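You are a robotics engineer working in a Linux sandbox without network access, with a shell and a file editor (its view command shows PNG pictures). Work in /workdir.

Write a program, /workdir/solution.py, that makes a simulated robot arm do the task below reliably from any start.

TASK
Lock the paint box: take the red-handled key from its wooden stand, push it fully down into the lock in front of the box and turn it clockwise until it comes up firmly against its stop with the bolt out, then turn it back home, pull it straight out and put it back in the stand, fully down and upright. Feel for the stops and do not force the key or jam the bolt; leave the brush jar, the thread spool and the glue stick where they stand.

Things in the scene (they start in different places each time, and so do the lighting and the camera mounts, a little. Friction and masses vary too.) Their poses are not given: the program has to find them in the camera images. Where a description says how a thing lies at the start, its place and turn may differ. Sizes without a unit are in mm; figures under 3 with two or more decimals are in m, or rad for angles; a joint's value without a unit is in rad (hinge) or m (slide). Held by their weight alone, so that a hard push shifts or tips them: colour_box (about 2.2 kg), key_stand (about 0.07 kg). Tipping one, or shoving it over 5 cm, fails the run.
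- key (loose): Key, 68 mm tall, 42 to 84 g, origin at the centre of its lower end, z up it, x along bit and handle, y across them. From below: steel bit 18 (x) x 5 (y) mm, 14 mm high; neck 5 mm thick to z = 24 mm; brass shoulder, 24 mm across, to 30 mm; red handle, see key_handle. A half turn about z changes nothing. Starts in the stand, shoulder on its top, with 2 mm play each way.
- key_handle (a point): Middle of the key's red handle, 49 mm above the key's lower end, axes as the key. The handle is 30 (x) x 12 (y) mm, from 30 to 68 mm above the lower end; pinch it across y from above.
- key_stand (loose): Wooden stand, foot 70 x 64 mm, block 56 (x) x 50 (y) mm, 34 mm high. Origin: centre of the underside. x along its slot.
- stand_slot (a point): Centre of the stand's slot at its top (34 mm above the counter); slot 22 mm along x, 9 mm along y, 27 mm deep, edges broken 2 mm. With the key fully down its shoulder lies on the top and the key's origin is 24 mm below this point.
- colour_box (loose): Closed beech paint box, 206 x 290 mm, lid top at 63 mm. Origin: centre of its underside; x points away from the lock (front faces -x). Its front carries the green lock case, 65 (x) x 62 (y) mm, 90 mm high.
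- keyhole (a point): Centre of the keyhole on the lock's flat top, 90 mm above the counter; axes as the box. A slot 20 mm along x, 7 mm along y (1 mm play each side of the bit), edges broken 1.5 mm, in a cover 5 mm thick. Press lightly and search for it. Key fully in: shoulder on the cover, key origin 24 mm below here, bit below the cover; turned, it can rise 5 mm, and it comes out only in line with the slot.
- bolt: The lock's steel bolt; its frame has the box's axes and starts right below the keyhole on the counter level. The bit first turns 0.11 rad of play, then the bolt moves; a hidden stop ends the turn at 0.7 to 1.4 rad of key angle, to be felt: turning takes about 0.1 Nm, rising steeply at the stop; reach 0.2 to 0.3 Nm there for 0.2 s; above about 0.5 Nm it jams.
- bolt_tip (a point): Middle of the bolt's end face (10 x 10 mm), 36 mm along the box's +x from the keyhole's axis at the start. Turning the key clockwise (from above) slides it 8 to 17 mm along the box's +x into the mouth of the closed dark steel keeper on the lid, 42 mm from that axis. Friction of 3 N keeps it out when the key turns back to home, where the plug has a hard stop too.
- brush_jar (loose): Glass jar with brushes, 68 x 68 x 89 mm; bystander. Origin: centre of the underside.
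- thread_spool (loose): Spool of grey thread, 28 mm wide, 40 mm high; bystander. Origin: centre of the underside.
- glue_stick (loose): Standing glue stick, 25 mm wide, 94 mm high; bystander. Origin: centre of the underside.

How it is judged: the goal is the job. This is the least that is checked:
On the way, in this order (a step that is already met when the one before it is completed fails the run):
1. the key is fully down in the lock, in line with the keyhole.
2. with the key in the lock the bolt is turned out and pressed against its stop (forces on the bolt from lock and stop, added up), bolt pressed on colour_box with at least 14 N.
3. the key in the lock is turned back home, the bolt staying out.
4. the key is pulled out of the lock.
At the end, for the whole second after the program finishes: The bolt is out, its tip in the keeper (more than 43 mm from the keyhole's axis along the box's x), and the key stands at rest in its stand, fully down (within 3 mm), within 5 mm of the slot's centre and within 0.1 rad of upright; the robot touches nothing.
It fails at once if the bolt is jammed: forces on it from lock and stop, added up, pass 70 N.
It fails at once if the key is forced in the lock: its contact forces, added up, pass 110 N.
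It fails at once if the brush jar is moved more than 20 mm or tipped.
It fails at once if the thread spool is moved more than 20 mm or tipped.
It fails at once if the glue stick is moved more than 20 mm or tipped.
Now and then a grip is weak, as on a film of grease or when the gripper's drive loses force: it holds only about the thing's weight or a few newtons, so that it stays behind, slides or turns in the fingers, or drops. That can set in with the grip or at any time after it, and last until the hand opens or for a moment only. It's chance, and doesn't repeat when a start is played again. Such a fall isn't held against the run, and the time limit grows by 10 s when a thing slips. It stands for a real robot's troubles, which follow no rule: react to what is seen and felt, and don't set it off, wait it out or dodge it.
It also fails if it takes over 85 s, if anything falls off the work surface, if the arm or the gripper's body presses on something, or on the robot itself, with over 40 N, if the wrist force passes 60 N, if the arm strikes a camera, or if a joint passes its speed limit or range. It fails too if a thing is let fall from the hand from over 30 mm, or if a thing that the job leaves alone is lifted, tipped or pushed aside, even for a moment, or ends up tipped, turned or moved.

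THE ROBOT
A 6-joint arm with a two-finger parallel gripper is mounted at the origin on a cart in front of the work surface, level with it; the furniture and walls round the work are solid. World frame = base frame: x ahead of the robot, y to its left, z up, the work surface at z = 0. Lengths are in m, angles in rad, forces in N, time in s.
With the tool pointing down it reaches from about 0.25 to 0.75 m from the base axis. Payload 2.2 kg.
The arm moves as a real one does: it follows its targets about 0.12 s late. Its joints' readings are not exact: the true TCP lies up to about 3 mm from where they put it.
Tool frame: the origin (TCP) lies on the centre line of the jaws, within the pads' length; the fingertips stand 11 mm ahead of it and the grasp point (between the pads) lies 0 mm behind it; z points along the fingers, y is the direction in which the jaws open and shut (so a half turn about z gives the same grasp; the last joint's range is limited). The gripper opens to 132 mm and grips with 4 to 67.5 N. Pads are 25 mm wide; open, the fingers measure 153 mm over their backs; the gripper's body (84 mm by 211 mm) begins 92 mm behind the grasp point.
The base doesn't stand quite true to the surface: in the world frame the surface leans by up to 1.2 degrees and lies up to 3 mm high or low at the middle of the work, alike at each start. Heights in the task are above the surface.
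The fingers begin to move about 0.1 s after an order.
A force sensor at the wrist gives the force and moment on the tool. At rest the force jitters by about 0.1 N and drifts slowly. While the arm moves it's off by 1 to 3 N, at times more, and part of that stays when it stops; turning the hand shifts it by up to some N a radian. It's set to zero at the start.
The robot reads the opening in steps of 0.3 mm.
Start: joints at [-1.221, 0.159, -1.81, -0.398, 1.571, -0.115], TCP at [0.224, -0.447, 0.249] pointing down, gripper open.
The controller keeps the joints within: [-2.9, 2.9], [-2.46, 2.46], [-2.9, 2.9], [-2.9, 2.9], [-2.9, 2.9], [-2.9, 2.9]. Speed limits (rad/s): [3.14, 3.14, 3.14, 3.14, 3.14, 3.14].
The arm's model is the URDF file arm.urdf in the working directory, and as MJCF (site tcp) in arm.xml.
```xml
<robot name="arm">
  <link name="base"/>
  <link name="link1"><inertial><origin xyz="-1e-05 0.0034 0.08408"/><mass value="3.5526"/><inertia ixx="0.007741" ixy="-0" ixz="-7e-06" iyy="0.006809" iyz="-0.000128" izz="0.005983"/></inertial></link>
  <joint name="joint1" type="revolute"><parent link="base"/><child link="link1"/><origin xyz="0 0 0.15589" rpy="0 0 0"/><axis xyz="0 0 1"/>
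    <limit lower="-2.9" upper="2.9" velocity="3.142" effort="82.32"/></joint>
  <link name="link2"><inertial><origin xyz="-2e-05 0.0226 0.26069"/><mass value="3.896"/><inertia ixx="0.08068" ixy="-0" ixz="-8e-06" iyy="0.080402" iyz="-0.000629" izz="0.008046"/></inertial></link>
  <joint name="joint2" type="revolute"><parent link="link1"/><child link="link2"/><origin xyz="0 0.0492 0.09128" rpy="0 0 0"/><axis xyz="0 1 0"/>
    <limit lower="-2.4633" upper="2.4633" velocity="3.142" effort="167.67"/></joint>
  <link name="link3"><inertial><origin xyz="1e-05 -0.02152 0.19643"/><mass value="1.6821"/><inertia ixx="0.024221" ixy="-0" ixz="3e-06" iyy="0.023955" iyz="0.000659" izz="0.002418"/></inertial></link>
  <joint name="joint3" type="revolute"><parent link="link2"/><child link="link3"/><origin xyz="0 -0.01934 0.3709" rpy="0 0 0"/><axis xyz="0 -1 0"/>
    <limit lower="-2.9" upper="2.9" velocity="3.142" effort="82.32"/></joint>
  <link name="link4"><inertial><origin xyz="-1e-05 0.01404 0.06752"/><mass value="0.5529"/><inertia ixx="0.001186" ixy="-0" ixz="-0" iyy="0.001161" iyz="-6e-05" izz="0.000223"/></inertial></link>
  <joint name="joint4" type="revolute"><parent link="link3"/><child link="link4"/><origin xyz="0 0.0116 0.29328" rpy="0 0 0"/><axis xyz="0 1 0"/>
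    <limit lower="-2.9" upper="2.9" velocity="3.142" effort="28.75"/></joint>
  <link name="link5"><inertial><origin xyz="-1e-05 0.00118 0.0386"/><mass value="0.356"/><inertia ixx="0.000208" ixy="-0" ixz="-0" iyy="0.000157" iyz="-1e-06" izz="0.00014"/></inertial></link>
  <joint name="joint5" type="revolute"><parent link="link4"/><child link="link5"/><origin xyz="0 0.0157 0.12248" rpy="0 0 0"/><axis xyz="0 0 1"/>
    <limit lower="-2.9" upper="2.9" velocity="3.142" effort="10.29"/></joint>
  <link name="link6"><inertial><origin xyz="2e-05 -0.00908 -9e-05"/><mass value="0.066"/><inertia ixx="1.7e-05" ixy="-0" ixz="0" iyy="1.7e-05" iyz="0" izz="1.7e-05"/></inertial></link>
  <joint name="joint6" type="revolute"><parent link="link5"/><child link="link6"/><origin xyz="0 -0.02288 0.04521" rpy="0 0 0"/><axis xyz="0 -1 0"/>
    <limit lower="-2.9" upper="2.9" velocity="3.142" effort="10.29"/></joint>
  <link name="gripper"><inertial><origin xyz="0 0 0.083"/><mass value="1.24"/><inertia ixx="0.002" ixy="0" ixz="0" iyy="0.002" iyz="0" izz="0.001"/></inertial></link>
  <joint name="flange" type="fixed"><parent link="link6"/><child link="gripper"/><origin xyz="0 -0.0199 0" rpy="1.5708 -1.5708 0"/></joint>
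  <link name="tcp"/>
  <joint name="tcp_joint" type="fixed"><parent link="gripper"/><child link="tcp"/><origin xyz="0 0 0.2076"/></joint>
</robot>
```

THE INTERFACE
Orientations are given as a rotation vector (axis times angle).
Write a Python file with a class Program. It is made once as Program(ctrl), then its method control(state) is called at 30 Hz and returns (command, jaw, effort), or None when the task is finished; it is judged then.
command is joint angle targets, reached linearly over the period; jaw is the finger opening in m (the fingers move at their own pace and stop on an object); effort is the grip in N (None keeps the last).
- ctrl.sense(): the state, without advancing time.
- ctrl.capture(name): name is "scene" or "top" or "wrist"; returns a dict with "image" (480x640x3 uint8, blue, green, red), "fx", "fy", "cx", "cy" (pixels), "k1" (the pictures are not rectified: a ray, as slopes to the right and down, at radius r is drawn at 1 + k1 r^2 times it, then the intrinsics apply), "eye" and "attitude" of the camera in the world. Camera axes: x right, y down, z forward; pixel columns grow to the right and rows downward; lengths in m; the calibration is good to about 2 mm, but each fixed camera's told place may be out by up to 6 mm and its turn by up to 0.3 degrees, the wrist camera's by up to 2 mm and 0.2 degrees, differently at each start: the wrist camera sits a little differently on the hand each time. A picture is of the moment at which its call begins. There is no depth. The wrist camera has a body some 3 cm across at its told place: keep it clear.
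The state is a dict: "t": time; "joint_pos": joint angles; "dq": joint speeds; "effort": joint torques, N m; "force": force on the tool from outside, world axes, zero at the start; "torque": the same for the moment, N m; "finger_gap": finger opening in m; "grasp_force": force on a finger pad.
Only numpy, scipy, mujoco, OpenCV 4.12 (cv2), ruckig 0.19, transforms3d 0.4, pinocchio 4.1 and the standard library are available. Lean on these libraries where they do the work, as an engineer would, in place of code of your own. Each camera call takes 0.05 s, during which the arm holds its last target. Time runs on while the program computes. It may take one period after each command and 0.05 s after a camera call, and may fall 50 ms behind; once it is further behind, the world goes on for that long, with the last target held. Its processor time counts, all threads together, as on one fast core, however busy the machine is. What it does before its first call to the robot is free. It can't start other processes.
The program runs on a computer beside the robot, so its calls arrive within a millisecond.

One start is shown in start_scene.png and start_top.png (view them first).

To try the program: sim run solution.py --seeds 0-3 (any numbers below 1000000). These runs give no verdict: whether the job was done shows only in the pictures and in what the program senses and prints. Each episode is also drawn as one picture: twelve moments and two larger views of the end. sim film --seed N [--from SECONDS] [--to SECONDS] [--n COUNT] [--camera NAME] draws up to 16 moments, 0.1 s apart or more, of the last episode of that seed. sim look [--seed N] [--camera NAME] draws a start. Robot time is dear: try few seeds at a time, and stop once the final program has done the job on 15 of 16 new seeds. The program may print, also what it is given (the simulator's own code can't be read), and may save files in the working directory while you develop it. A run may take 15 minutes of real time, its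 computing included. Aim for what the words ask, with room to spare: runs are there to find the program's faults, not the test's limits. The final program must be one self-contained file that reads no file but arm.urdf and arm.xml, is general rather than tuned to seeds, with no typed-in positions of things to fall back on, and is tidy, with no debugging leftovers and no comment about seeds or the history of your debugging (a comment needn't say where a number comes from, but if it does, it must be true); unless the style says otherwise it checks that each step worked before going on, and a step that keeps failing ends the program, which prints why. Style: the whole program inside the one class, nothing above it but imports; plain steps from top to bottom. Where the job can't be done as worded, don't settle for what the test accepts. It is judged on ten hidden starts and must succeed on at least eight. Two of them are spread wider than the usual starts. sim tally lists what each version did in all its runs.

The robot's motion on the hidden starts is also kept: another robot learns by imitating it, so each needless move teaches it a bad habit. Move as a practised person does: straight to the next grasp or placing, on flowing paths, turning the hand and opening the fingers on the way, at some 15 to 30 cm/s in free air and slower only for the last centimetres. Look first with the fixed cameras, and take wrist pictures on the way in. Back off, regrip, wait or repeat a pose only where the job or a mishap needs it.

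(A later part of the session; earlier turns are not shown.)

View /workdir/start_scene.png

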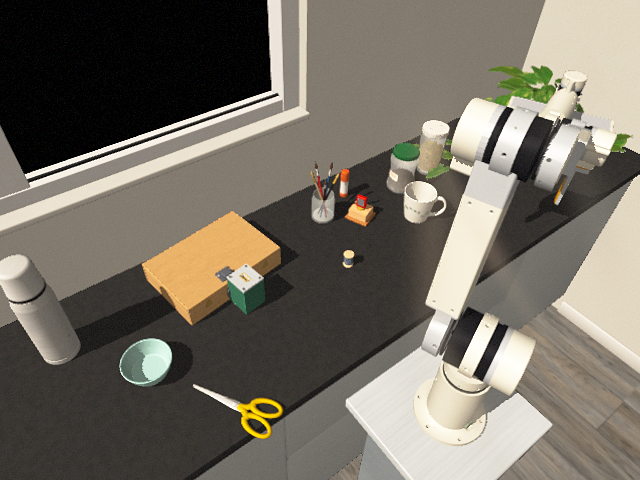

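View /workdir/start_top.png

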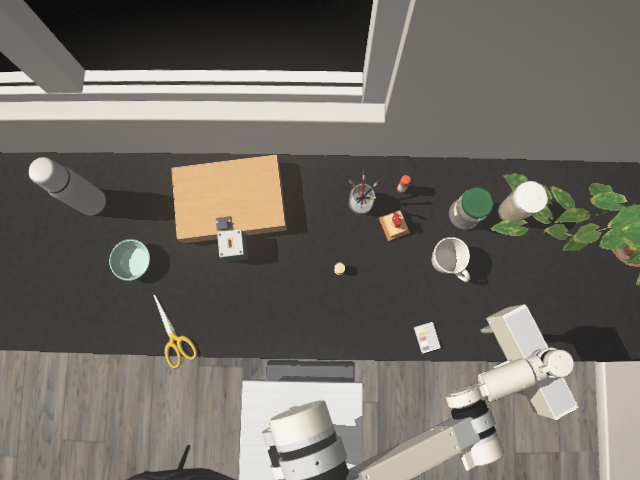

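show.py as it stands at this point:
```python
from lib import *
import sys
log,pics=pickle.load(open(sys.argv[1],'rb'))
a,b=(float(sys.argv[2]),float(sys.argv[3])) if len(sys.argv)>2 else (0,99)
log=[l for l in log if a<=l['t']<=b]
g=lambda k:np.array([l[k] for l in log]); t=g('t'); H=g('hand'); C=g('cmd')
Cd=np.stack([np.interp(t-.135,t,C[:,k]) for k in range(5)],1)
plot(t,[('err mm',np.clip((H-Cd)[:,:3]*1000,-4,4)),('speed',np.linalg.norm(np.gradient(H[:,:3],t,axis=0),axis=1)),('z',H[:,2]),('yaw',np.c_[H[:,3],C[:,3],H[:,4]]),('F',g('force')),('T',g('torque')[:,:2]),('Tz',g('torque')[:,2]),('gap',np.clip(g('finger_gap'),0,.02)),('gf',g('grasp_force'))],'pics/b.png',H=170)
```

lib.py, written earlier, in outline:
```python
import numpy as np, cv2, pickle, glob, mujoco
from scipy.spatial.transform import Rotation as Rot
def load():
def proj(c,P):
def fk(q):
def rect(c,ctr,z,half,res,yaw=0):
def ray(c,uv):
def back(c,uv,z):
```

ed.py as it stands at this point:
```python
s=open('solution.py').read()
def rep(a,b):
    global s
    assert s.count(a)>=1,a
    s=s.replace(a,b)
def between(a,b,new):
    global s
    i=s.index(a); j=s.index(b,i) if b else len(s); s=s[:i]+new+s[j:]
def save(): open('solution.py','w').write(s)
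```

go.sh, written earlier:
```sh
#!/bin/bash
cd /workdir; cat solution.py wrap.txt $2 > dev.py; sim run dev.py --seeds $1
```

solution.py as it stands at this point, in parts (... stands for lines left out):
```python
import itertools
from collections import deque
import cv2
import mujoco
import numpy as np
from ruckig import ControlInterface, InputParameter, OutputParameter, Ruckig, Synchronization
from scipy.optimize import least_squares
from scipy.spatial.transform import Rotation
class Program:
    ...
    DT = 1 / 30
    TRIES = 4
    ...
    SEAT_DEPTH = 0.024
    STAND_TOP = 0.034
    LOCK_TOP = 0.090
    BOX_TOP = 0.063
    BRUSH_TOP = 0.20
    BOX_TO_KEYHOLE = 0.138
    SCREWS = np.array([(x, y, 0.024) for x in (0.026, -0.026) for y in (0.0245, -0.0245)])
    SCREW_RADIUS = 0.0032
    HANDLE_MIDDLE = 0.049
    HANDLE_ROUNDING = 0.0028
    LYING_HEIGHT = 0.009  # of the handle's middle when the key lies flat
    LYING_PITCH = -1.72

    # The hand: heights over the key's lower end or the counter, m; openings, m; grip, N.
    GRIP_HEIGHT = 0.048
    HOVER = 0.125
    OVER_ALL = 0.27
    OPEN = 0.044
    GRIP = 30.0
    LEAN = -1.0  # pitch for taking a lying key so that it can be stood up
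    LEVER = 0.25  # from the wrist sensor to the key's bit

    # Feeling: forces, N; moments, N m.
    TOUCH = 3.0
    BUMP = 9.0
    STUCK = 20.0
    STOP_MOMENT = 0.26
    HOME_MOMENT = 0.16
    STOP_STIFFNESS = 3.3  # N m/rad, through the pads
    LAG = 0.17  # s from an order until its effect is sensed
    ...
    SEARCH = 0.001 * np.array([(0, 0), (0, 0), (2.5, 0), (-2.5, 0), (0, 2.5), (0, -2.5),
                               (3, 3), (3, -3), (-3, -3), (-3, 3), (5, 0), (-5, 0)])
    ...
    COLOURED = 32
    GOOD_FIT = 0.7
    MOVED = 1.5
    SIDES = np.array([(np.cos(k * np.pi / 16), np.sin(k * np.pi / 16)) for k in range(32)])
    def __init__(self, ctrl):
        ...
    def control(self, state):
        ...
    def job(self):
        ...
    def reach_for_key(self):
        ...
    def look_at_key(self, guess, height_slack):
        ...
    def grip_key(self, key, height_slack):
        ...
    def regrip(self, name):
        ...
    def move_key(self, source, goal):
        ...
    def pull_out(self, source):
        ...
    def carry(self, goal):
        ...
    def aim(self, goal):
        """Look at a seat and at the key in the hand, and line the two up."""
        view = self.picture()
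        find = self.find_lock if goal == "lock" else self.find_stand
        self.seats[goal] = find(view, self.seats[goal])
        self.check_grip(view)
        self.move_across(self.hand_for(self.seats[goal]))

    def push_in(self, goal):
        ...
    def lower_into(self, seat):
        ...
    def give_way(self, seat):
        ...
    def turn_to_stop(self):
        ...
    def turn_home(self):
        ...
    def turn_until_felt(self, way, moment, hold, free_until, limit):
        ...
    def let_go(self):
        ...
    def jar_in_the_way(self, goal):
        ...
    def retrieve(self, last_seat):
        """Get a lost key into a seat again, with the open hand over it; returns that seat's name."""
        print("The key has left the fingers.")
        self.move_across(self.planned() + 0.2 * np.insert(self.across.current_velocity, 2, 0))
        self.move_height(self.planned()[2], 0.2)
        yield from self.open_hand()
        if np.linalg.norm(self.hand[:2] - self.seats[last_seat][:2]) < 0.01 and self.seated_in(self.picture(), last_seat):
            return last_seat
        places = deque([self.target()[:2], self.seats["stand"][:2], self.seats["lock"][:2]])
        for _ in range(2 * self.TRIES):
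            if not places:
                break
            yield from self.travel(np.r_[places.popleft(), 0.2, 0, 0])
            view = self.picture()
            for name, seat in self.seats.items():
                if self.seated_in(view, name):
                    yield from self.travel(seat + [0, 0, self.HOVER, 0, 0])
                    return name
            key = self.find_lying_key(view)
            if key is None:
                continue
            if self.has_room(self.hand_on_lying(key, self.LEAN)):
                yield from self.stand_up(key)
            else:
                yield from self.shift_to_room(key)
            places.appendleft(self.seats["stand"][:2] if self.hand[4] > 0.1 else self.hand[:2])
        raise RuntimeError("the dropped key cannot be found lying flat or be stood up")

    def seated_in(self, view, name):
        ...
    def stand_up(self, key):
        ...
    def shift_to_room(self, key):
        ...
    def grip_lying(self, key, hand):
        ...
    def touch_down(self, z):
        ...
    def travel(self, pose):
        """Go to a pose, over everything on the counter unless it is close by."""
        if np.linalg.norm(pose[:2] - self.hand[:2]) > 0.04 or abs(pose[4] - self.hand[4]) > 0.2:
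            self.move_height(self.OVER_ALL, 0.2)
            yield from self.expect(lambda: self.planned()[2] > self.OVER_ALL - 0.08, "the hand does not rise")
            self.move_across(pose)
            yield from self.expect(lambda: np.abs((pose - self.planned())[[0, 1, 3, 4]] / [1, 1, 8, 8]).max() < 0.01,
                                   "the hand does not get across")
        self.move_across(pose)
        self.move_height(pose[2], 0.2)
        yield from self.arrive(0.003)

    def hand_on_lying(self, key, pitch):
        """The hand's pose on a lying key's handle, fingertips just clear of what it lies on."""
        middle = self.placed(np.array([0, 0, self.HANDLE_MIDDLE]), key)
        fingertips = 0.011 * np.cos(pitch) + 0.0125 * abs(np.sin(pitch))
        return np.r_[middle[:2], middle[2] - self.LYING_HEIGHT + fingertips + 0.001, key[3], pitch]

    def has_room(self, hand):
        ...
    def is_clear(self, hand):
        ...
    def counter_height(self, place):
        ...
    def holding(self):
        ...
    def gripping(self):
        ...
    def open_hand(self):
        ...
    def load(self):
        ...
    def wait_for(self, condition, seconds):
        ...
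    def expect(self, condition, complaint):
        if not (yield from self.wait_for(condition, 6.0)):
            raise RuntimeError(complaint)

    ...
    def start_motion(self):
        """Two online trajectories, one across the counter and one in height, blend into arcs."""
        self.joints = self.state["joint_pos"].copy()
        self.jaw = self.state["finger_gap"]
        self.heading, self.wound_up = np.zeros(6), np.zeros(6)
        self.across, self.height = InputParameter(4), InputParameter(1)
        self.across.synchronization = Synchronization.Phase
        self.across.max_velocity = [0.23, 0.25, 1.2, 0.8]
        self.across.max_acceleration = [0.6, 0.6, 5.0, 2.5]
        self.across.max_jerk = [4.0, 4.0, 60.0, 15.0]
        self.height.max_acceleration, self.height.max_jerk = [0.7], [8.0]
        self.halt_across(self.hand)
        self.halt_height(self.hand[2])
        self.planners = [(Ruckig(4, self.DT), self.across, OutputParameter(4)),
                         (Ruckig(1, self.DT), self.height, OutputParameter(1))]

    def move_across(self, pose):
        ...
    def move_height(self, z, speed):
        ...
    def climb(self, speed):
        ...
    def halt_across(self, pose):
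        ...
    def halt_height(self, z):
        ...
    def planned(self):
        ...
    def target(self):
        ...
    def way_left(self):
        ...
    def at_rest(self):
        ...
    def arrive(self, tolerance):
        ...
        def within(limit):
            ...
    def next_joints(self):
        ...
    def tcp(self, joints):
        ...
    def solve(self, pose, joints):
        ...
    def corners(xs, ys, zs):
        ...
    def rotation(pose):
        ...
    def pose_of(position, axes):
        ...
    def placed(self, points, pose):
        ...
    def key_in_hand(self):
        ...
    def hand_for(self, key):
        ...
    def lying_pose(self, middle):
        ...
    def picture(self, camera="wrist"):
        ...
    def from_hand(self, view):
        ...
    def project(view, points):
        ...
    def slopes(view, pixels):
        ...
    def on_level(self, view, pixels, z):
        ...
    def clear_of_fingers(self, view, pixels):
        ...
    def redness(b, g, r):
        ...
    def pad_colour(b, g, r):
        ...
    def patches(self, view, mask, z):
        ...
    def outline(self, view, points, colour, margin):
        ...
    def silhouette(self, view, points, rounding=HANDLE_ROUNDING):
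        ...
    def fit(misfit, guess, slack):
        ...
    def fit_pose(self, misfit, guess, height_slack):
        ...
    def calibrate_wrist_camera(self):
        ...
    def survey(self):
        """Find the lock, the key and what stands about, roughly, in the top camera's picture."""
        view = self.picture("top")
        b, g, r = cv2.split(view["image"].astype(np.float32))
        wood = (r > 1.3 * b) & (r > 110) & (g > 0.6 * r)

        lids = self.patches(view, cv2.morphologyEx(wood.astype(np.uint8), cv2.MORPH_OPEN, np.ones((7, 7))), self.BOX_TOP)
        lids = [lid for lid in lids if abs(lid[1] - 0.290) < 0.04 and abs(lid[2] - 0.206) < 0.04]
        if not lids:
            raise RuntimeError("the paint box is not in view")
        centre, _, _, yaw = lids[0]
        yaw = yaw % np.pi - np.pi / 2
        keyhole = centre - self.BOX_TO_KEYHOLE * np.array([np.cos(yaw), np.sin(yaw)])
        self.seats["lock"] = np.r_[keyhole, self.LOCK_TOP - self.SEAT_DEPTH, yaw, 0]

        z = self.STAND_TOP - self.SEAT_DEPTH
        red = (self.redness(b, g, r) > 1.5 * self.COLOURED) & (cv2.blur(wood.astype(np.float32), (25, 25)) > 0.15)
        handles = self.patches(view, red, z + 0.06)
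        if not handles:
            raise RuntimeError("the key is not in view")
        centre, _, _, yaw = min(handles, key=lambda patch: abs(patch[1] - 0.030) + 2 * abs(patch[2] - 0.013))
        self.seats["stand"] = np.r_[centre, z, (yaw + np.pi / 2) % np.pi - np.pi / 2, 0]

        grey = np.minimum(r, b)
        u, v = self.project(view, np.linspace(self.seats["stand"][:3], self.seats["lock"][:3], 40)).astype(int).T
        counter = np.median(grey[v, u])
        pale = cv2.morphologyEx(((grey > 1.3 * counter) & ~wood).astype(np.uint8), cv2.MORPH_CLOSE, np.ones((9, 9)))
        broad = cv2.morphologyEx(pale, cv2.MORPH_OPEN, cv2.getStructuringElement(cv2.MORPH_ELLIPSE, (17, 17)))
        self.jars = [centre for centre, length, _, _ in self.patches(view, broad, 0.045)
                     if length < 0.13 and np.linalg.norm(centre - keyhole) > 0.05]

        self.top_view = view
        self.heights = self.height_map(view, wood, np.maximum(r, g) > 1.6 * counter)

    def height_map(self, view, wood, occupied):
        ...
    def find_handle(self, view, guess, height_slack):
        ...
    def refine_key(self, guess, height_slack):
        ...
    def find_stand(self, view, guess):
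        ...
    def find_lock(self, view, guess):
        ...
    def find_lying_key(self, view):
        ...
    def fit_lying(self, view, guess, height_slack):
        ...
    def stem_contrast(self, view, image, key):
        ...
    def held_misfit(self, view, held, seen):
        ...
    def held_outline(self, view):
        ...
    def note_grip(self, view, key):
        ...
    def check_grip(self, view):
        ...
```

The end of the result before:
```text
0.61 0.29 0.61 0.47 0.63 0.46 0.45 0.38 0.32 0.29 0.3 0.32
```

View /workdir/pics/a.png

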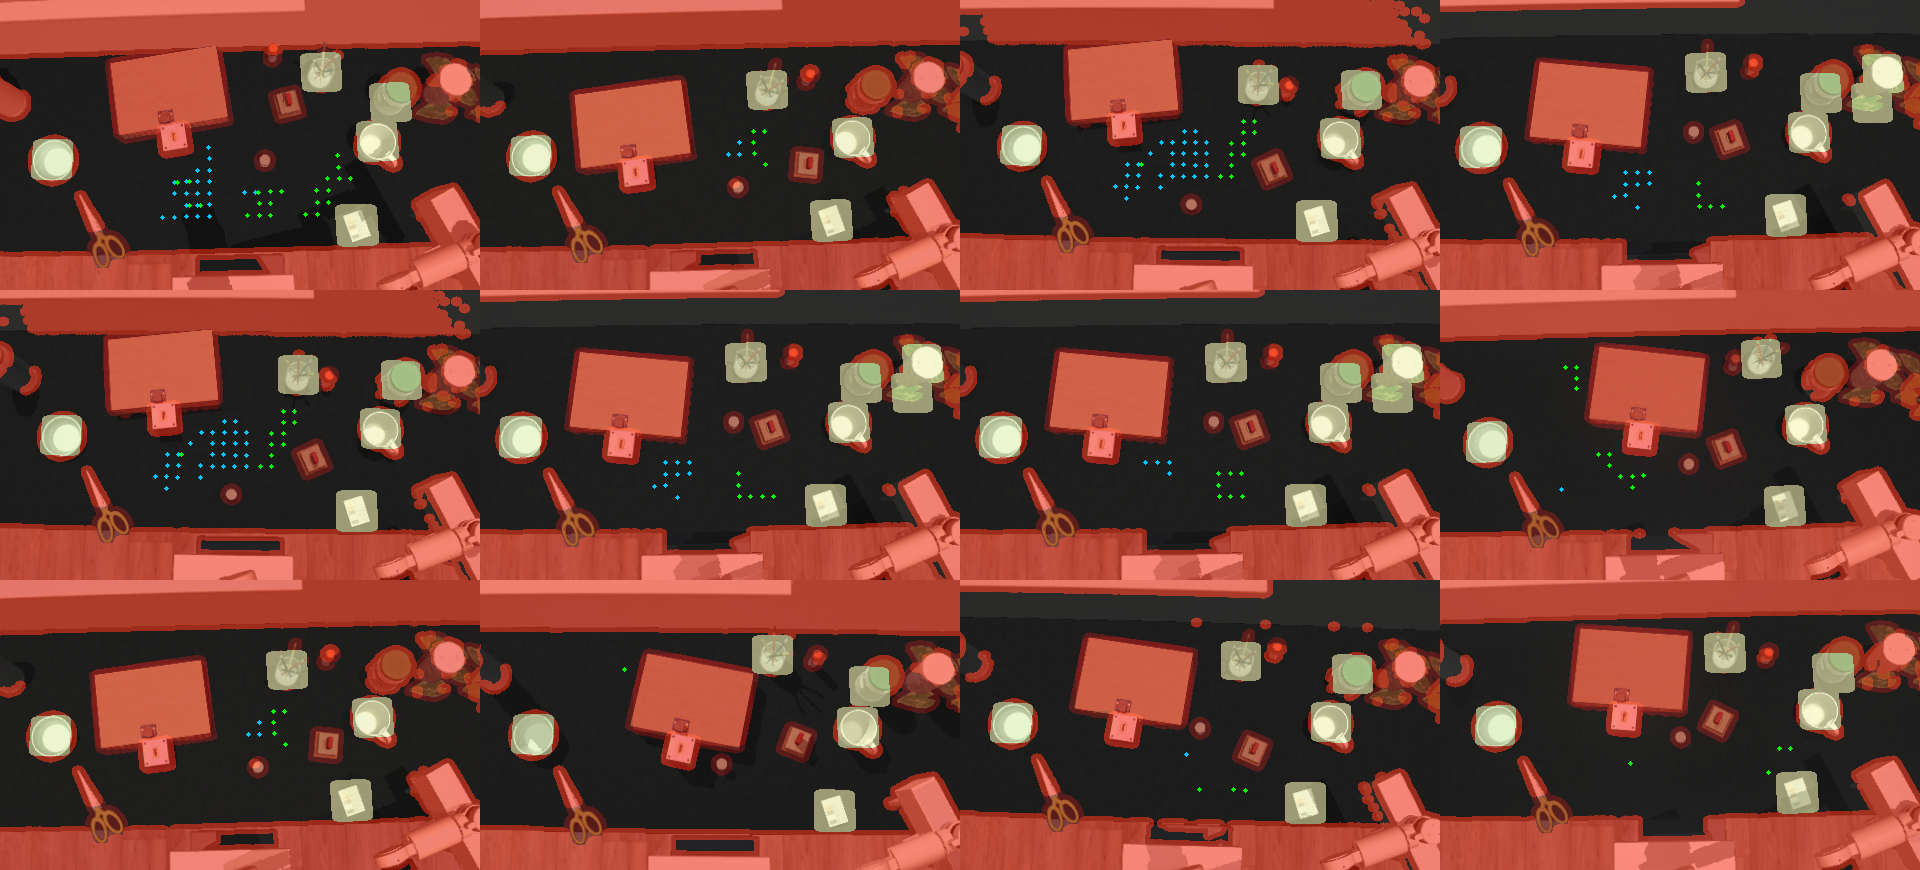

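```bash
cd /workdir; sed -i 's/LEAN = -1.0 /LEAN = -0.85 /; s/np.maximum(r, g) > 1.6 \* counter/np.maximum(r, g) > 1.45 * counter/' solution.py; ./go.sh 9 d1.txt; ./go.sh 8 d2.txt
```

```text
seed 9: stopped at 34.33 s: joint 4 passed its speed limit (34.33 s)
  peaks (forces smoothed over 0.04 s; joint_speed as a share of its limit): {'wrist_N': 29.37, 'joint_speed': 1.1}
  printed:
    The key has left the fingers.
     lying 5.6 [  466.1    -7.4    14.6 -1043.2 -1720. ]
     lying 16.3 [  439.9    82.5    14.6  1593.4 -1720. ]
     lowered 27.7 [ 407.7 -213.8   10.8  405.7    0. ] [ 0.2 -0.1 25.9 -0.1  2. ]
     lowered 28.6 [ 408.2 -214.4   10.8  406.8    0. ] [ 0.1 -0.3 26.  -0.5  1.6]
     lowered 29.7 [ 410.5 -213.4   10.8  408.     0. ] [ 0.1 -0.3 26.  -1.6  2. ]
     lowered 30.8 [ 405.9 -215.4   10.8  410.     0. ] [ 0.1 -0.2 26.   0.5  1.8]
     lowered 32.9 [ 407.2 -212.1   10.8  409.3    0. ] [ 0.1 -0.3  2.1 -0.6  2.3]
seed 9 drawn, picture: /workdir/pics/film_37_9.png
1 run
seed 8: ran (47.58 s)
  peaks (forces smoothed over 0.04 s; joint_speed as a share of its limit): {'wrist_N': 21.22, 'joint_speed': 0.82}
  printed:
     lowered 8.0 [404.  182.2  64.6 117.4   0. ] [ 0.5  0.1 -0.8  0.  -1.6]
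    The bolt is against its stop at 0.87 rad.
    The key has left the fingers.
     lying 15.3 [  397.    -62.     16.3 -2854.6 -1720. ]
     lying 25.3 [  441.5    -0.9    16.5  1586.7 -1720. ]
     lowered 36.8 [ 419.1 -272.1   12.3 -140.8    0. ] [ 0.2 -0.3 25.4 -0.   1.5]
     lowered 37.7 [ 419.2 -272.5   12.3 -138.1    0. ] [-0.2 -0.2 25.5 -0.3  0.8]
     lowered 38.8 [ 421.7 -272.9   12.3 -134.8    0. ] [ 0.2 -0.8 25.5 -1.   1.5]
     lowered 40.0 [ 416.8 -272.2   12.3 -135.6    0. ] [ 0.2  0.5 25.4  1.3  0.8]
     lowered 42.1 [ 419.6 -270.    12.3 -137.     0. ] [ 0.4 -0.5  1.7 -0.4  2.5]
    The box is locked and the key is back in its stand.
    LOG data/run_737234730.pkl Mz max 0.228 min -0.383, s over 0.2: 0.50 fits 0.10 0.68 0.62 0.98 0.84 1.14 0.87 1.18 0.72 0.92 0.85 0.12 0.11
seed 8 drawn, picture: /workdir/pics/film_38_8.png
1 run
```

```bash
cd /workdir; python show.py data/run_737234730.pkl 13 48; python - <<'E'
from lib import *
log,pics=pickle.load(open('data/run_737234730.pkl','rb'))
P=[p for p in pics if p['st']['t']>24]; print([round(p['st']['t'],1) for p in P])
cv2.imwrite('pics/a.png',np.vstack([np.hstack([P[i]['image'] for i in r]) for r in ((0,1,2),(3,4,-3))]))
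for l in log:
    if 42<l['t']<45 and int(l['t']*30)%3==0: print(round(l['t'],1),l['joint_pos'].round(2),l['dq'].round(1),l['cmd'].round(2))
E
sim film --seed 9 --from 20 --to 34.3 --n 16
```

View /workdir/pics/a.png

View /workdir/pics/b.png

```text
[25.3, 30.8, 31.1, 35.8, 36.8, 37.2, 37.7, 38.1, 38.8, 39.2, 40.0, 40.3, 42.1, 45.5, 46.2]
42.0 [-0.29  0.86 -2.27 -1.74  0.71 -1.8 ] [-0.  0.  0. -0. -0. -0.] [ 0.42 -0.26  0.06  1.43  0.87]
42.1 [-0.29  0.86 -2.27 -1.74  0.71 -1.8 ] [ 0.  0.  0. -0. -0. -0.] [ 0.42 -0.26  0.06  1.43  0.87]
42.1 [-0.29  0.86 -2.27 -1.74  0.71 -1.8 ] [-0.  0.  0. -0. -0.  0.] [ 0.42 -0.26  0.06  1.43  0.87]
42.2 [-0.29  0.86 -2.27 -1.74  0.71 -1.8 ] [ 0.  -0.1 -0.   0.1  0.   0. ] [ 0.42 -0.26  0.06  1.43  0.87]
42.3 [-0.29  0.86 -2.27 -1.73  0.71 -1.8 ] [ 0. -0. -0.  0.  0.  0.] [ 0.42 -0.26  0.06  1.43  0.87]
42.4 [-0.29  0.86 -2.27 -1.73  0.71 -1.8 ] [ 0.  0. -0.  0.  0. -0.] [ 0.42 -0.26  0.06  1.43  0.87]
42.5 [-0.29  0.86 -2.27 -1.73  0.71 -1.8 ] [-0. -0. -0.  0.  0. -0.] [ 0.42 -0.26  0.07  1.43  0.87]
42.6 [-0.29  0.85 -2.27 -1.72  0.71 -1.8 ] [ 0.  -0.2 -0.   0.2  0.   0. ] [ 0.42 -0.26  0.08  1.43  0.87]
42.7 [-0.29  0.82 -2.28 -1.7   0.71 -1.8 ] [-0.  -0.4 -0.1  0.4 -0.   0. ] [ 0.42 -0.26  0.1   1.43  0.87]
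42.8 [-0.29  0.77 -2.28 -1.65  0.71 -1.8 ] [ 0.  -0.6 -0.   0.6 -0.   0. ] [ 0.42 -0.26  0.12  1.43  0.87]
42.9 [-0.29  0.7  -2.29 -1.59  0.71 -1.8 ] [-0.  -0.7 -0.   0.7 -0.  -0. ] [ 0.42 -0.26  0.14  1.43  0.87]
43.0 [-0.29  0.63 -2.29 -1.52  0.71 -1.8 ] [ 0.  -0.7 -0.   0.7 -0.  -0. ] [ 0.42 -0.26  0.16  1.43  0.87]
43.1 [-0.29  0.56 -2.28 -1.44  0.71 -1.8 ] [ 0.  -0.7  0.1  0.8  0.  -0. ] [ 0.42 -0.26  0.18  1.43  0.87]
43.2 [-0.29  0.49 -2.27 -1.36  0.71 -1.8 ] [-0.  -0.7  0.1  0.8  0.   0. ] [ 0.42 -0.26  0.2   1.43  0.87]
43.3 [-0.29  0.43 -2.26 -1.28  0.71 -1.8 ] [ 0.  -0.6  0.2  0.8 -0.  -0. ] [ 0.42 -0.26  0.22  1.41  0.86]
43.4 [-0.29  0.36 -2.23 -1.18  0.72 -1.78] [-0.  -0.7  0.4  1.4  0.   0.4] [ 0.42 -0.26  0.24  1.34  0.84]
43.5 [-0.29  0.3  -2.17 -0.98  0.73 -1.71] [-0.1 -0.7  0.9  2.3  0.2  1. ] [ 0.42 -0.26  0.26  1.23  0.79]
43.6 [-0.3   0.24 -2.05 -0.73  0.76 -1.6 ] [-0.2 -0.4  1.3  2.5  0.5  1.2] [ 0.42 -0.26  0.27  1.12  0.72]
43.7 [-0.32  0.21 -1.92 -0.51  0.82 -1.49] [-0.3 -0.1  1.2  2.   0.7  1. ] [ 0.42 -0.26  0.27  1.    0.64]
43.8 [-0.35  0.21 -1.81 -0.34  0.9  -1.39] [-0.4  0.   1.   1.3  0.8  0.9] [ 0.42 -0.27  0.27  0.89  0.56]
43.9 [-0.39  0.22 -1.73 -0.23  0.99 -1.31] [-0.4  0.1  0.7  0.9  0.9  0.8] [ 0.42 -0.27  0.27  0.78  0.48]
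44.0 [-0.43  0.23 -1.67 -0.16  1.08 -1.24] [-0.4  0.1  0.5  0.5  0.9  0.7] [ 0.42 -0.27  0.27  0.66  0.4 ]
44.1 [-0.47  0.23 -1.63 -0.13  1.16 -1.17] [-0.4  0.   0.3  0.2  0.9  0.7] [ 0.42 -0.27  0.27  0.55  0.32]
44.2 [-0.51  0.23 -1.61 -0.12  1.25 -1.11] [-0.4 -0.1  0.   0.   0.8  0.6] [ 0.42 -0.27  0.27  0.44  0.24]
44.3 [-0.55  0.22 -1.62 -0.12  1.33 -1.04] [-0.4 -0.1 -0.1 -0.2  0.8  0.7] [ 0.42 -0.27  0.27  0.32  0.16]
44.4 [-0.59  0.2  -1.64 -0.15  1.41 -0.97] [-0.4 -0.2 -0.3 -0.4  0.7  0.7] [ 0.42 -0.27  0.27  0.21  0.09]
44.5 [-0.63  0.18 -1.67 -0.2   1.47 -0.9 ] [-0.3 -0.2 -0.4 -0.5  0.6  0.8] [ 0.42 -0.27  0.27  0.1   0.03]
44.6 [-0.65  0.16 -1.71 -0.25  1.52 -0.82] [-0.2 -0.2 -0.4 -0.5  0.4  0.8] [ 0.42 -0.27  0.27  0.03  0.01]
44.7 [-0.67  0.14 -1.74 -0.3   1.55 -0.75] [-0.1 -0.1 -0.2 -0.3  0.2  0.6] [ 0.42 -0.27  0.26  0.    0.  ]
44.8 [-0.68  0.14 -1.77 -0.33  1.57 -0.71] [-0.   0.  -0.2 -0.3  0.1  0.2] [ 0.42 -0.27  0.25 -0.    0.  ]
44.9 [-0.68  0.14 -1.79 -0.36  1.57 -0.69] [-0.   0.1 -0.3 -0.4  0.   0.1] [ 0.42 -0.27  0.23 -0.    0.  ]
picture: /workdir/pics/part_0_9.png
```

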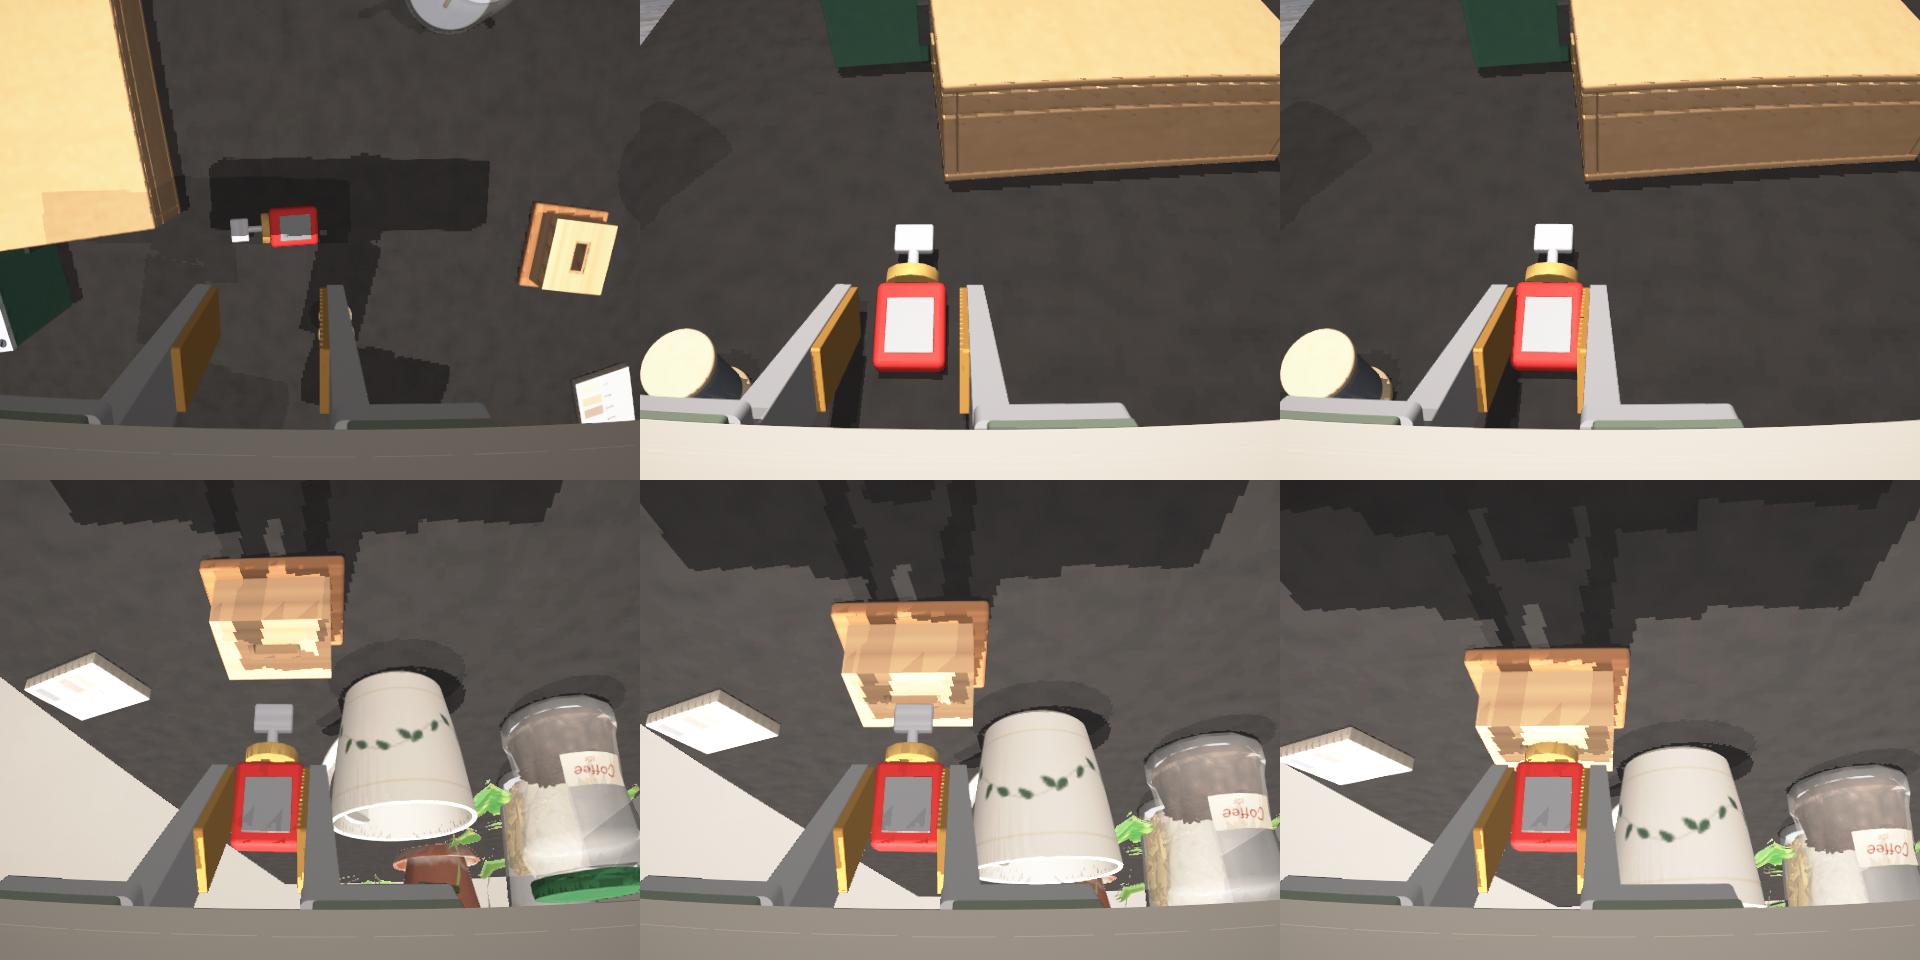

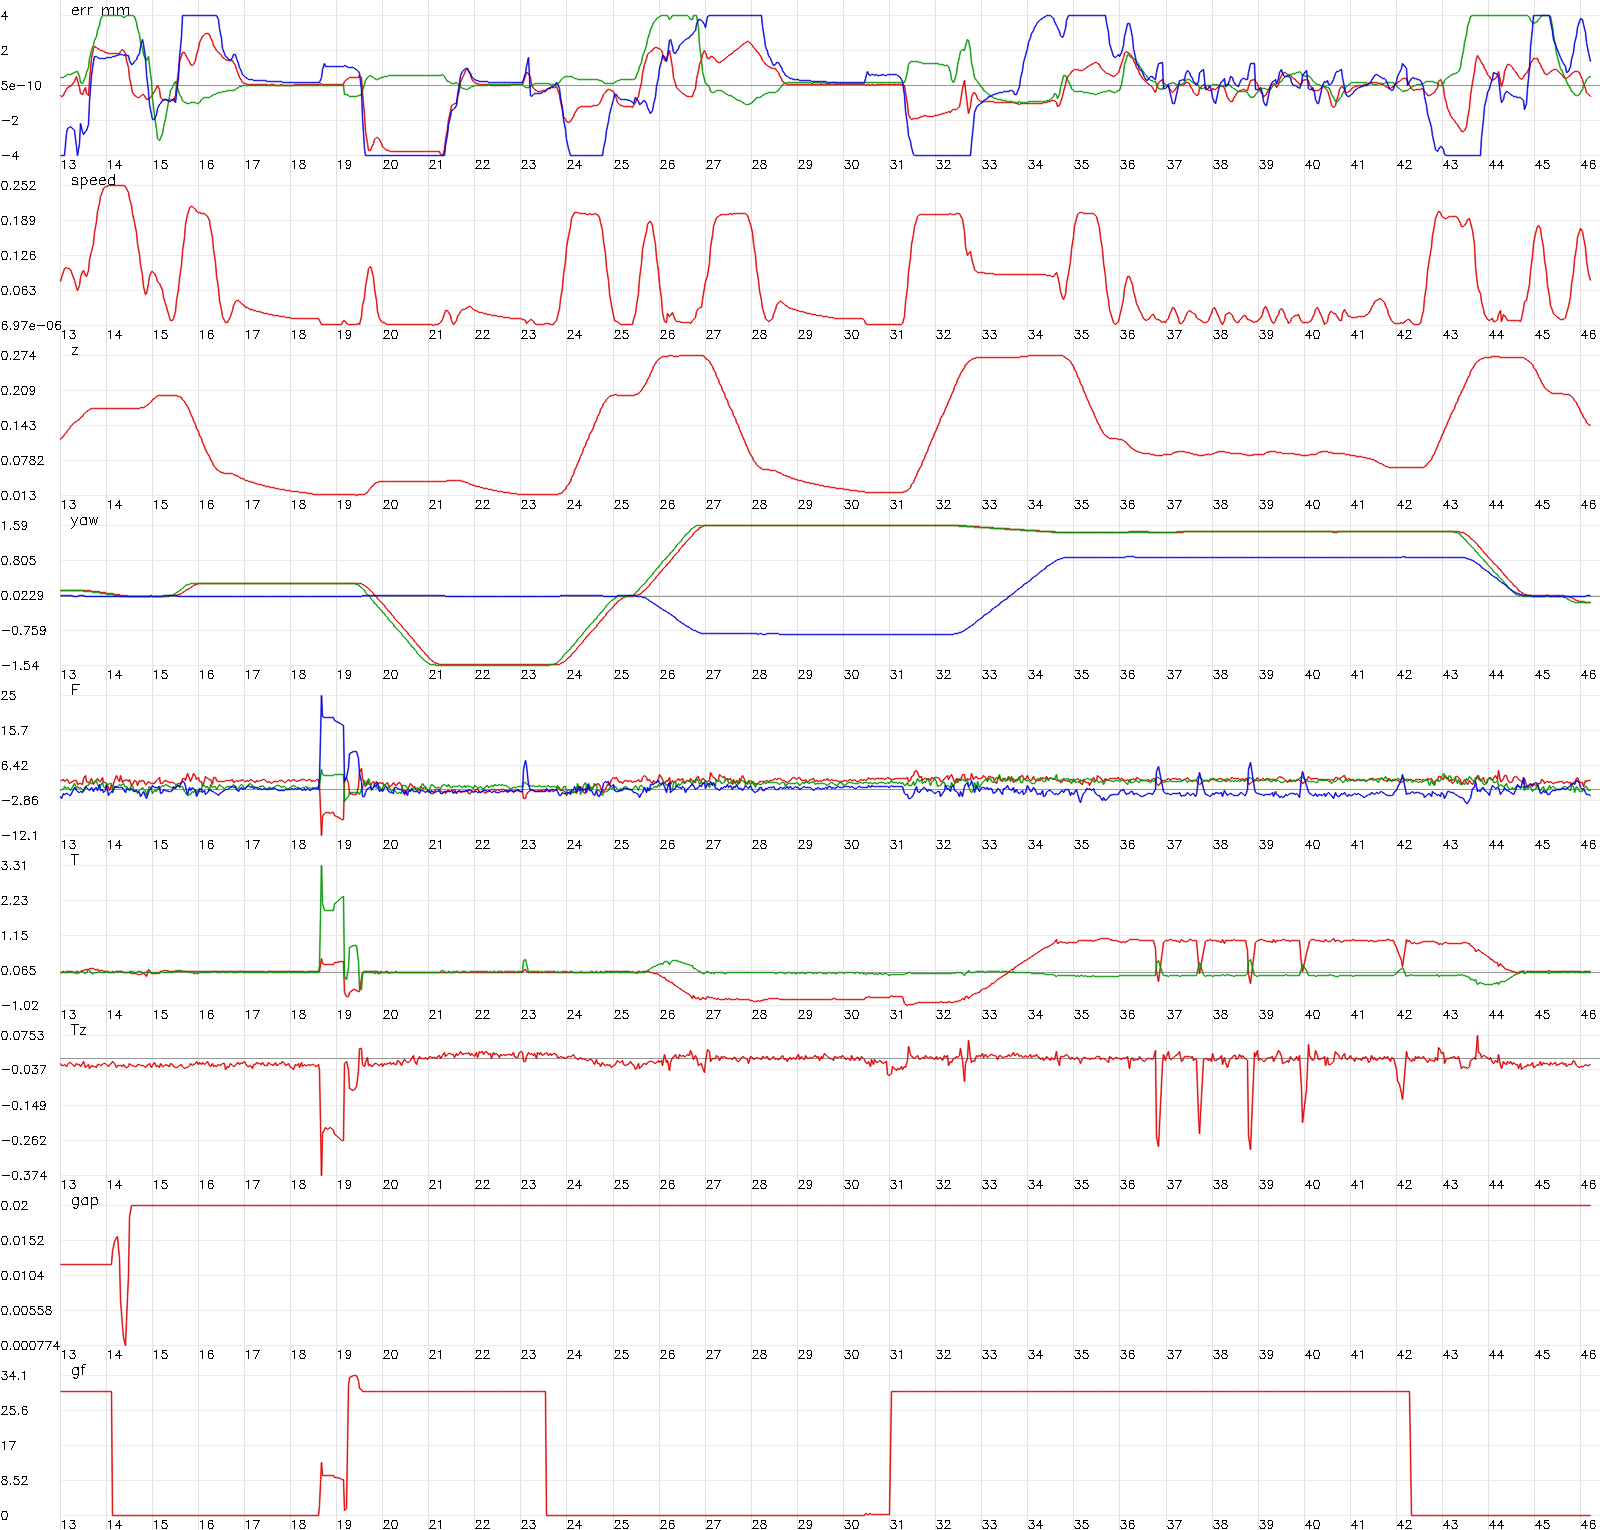

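```bash
cd /workdir; python - <<'E'
from ed import *
rep("fingertips + 0.001, key[3]","fingertips + 0.003, key[3]")
rep("OVER_ALL = 0.27","OVER_ALL = 0.26")
rep("np.r_[places.popleft(), 0.2, 0, 0]","np.r_[places.popleft(), self.OVER_ALL, 0, 0]")
rep('''        if np.linalg.norm(pose[:2] - self.hand[:2]) > 0.04 or abs(pose[4] - self.hand[4]) > 0.2:
''','''        leaning = max(abs(pose[4]), abs(self.hand[4])) > 0.3
        self.across.max_velocity = self.ACROSS_SPEEDS * (0.5 if leaning else 1.0)
        if np.linalg.norm(pose[:2] - self.hand[:2]) > 0.02 or np.abs(pose[3:] - self.hand[3:]).max() > 0.2:
''')
rep('''        self.move_height(pose[2], 0.2)
        yield from self.arrive(0.003)
''','''        self.move_height(pose[2], 0.2)
        yield from self.arrive(0.003)
        self.across.max_velocity = self.ACROSS_SPEEDS
''')
rep("self.across.max_velocity = [0.23, 0.25, 1.2, 0.8]","self.across.max_velocity = self.ACROSS_SPEEDS")
rep("    # Feeling:","    ACROSS_SPEEDS = np.array([0.23, 0.25, 1.2, 0.8])  # x, y, yaw, pitch\n\n    # Feeling:")
rep("LEVER = 0.25  # from the wrist sensor to the key's bit\n\n","LEVER = 0.25  # from the wrist sensor to the key's bit\n")
rep("if not (yield from self.wait_for(condition, 6.0))","if not (yield from self.wait_for(condition, 8.0))")
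rep('''        find = self.find_lock if goal == "lock" else self.find_stand
        self.seats[goal] = find(view, self.seats[goal])
''','''        if not self.twist:  # the leaning hand's view of a seat is too flat to improve on what is known
            find = self.find_lock if goal == "lock" else self.find_stand
            self.seats[goal] = find(view, self.seats[goal])
''')
save()
E
./go.sh 9,14 d1.txt; ./go.sh 7 d2.txt
```

```text
seed 9: ran (64.28 s)
  peaks (forces smoothed over 0.04 s; joint_speed as a share of its limit): {'wrist_N': 7.97, 'joint_speed': 0.83}
  printed:
     lowered 3.6 [ 405.2 -210.1   10.8  378.6    0. ] [ 0.2 -0.5 -3.   1.6 -0. ]
     SLIP 3.6 [ -0.3 -47.4   0.9] [ -0.2 -44.5  -7.6]
    Taking the key again in the stand.
    The key has left the fingers.
     lying 7.5 [  476.2   -48.1    14.7  -907.4 -1720. ]
     lying 22.6 [  443.7    38.     14.7  1606.2 -1720. ]
     lowered 37.9 [ 404.8 -209.8   10.8  378.6    0. ] [ 0.  -0.2  2.3 -0.3  1.5]
    Taking the key again in the stand.
     lowered 50.0 [508.9 185.5  63.7 111.    0. ] [ 0.9  0.1  2.  -0.2 -2.5]
    The bolt is against its stop at 1.37 rad.
     lowered 61.9 [ 405.8 -208.6   13.   402.2    0. ] [ 0.4 -0.7 -0.1 -0.8 -1.1]
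    The box is locked and the key is back in its stand.
    LOG data/run_888120580.pkl Mz max 0.282 min -0.159, s over 0.2: 0.60 fits 0.13 0.14 0.26 0.52 0.07 0.00 0.46 0.48 0.28 0.27 0.06
seed 14: ran (78.8 s, 0.15 s of it while the program computed)
  peaks (forces smoothed over 0.04 s; joint_speed as a share of its limit): {'wrist_N': 6.2, 'joint_speed': 0.56}
  printed:
    The key has left the fingers.
     lying 6.2 [  510.7   -14.8    15.6  -510.  -1720. ]
     lying 20.7 [  465.7    57.5    15.6  1602.6 -1720. ]
     lying 38.6 [  462.2    59.3    15.5  1565.2 -1720. ]
     lowered 54.2 [ 601.6 -158.6   12.8  177.1    0. ] [0.6 0.  0.7 0.3 2. ]
    Taking the key again in the stand.
     lowered 65.5 [505.4 140.3  65.3 145.6   0. ] [ 0.7 -0.   0.8  0.4 -2.1]
    The bolt is against its stop at 1.24 rad.
     lowered 76.3 [ 601.  -158.4   13.6  212.7    0. ] [ 0.2 -0.5 -0.  -0.6 -0.9]
    The box is locked and the key is back in its stand.
    LOG data/run_886226775.pkl Mz max 0.268 min -0.164, s over 0.2: 0.57 fits 0.10 0.07 0.09 0.22 0.10 0.12 0.46 0.48 0.22 0.25 0.11
seed 9 drawn, picture: /workdir/pics/film_40_9.png
seed 14 drawn, picture: /workdir/pics/film_40_14.png
2 run
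seed 7: ran (51.8 s)
  peaks (forces smoothed over 0.04 s; joint_speed as a share of its limit): {'wrist_N': 17.94, 'joint_speed': 0.69}
  printed:
     lowered 7.6 [ 433.7  198.5   64.  -107.8    0. ] [ 0.4  0.1 -0.2  0.1 -1.2]
    The bolt is against its stop at 0.88 rad.
    The key has left the fingers.
     lying 15.2 [  395.     62.6    14.   1234.6 -1720. ]
     lying 28.8 [  376.1    66.3    16.2  1596.4 -1720. ]
     lying 46.6 [  418.5    28.8    17.9   221.2 -1720. ]
    Stopped at 50.5 s: the fingers cannot get down to the dropped key.
    LOG data/run_958683095.pkl Mz max 0.258 min -0.162, s over 0.2: 0.57 fits 
seed 7 drawn, picture: /workdir/pics/film_41_7.png
1 run
```

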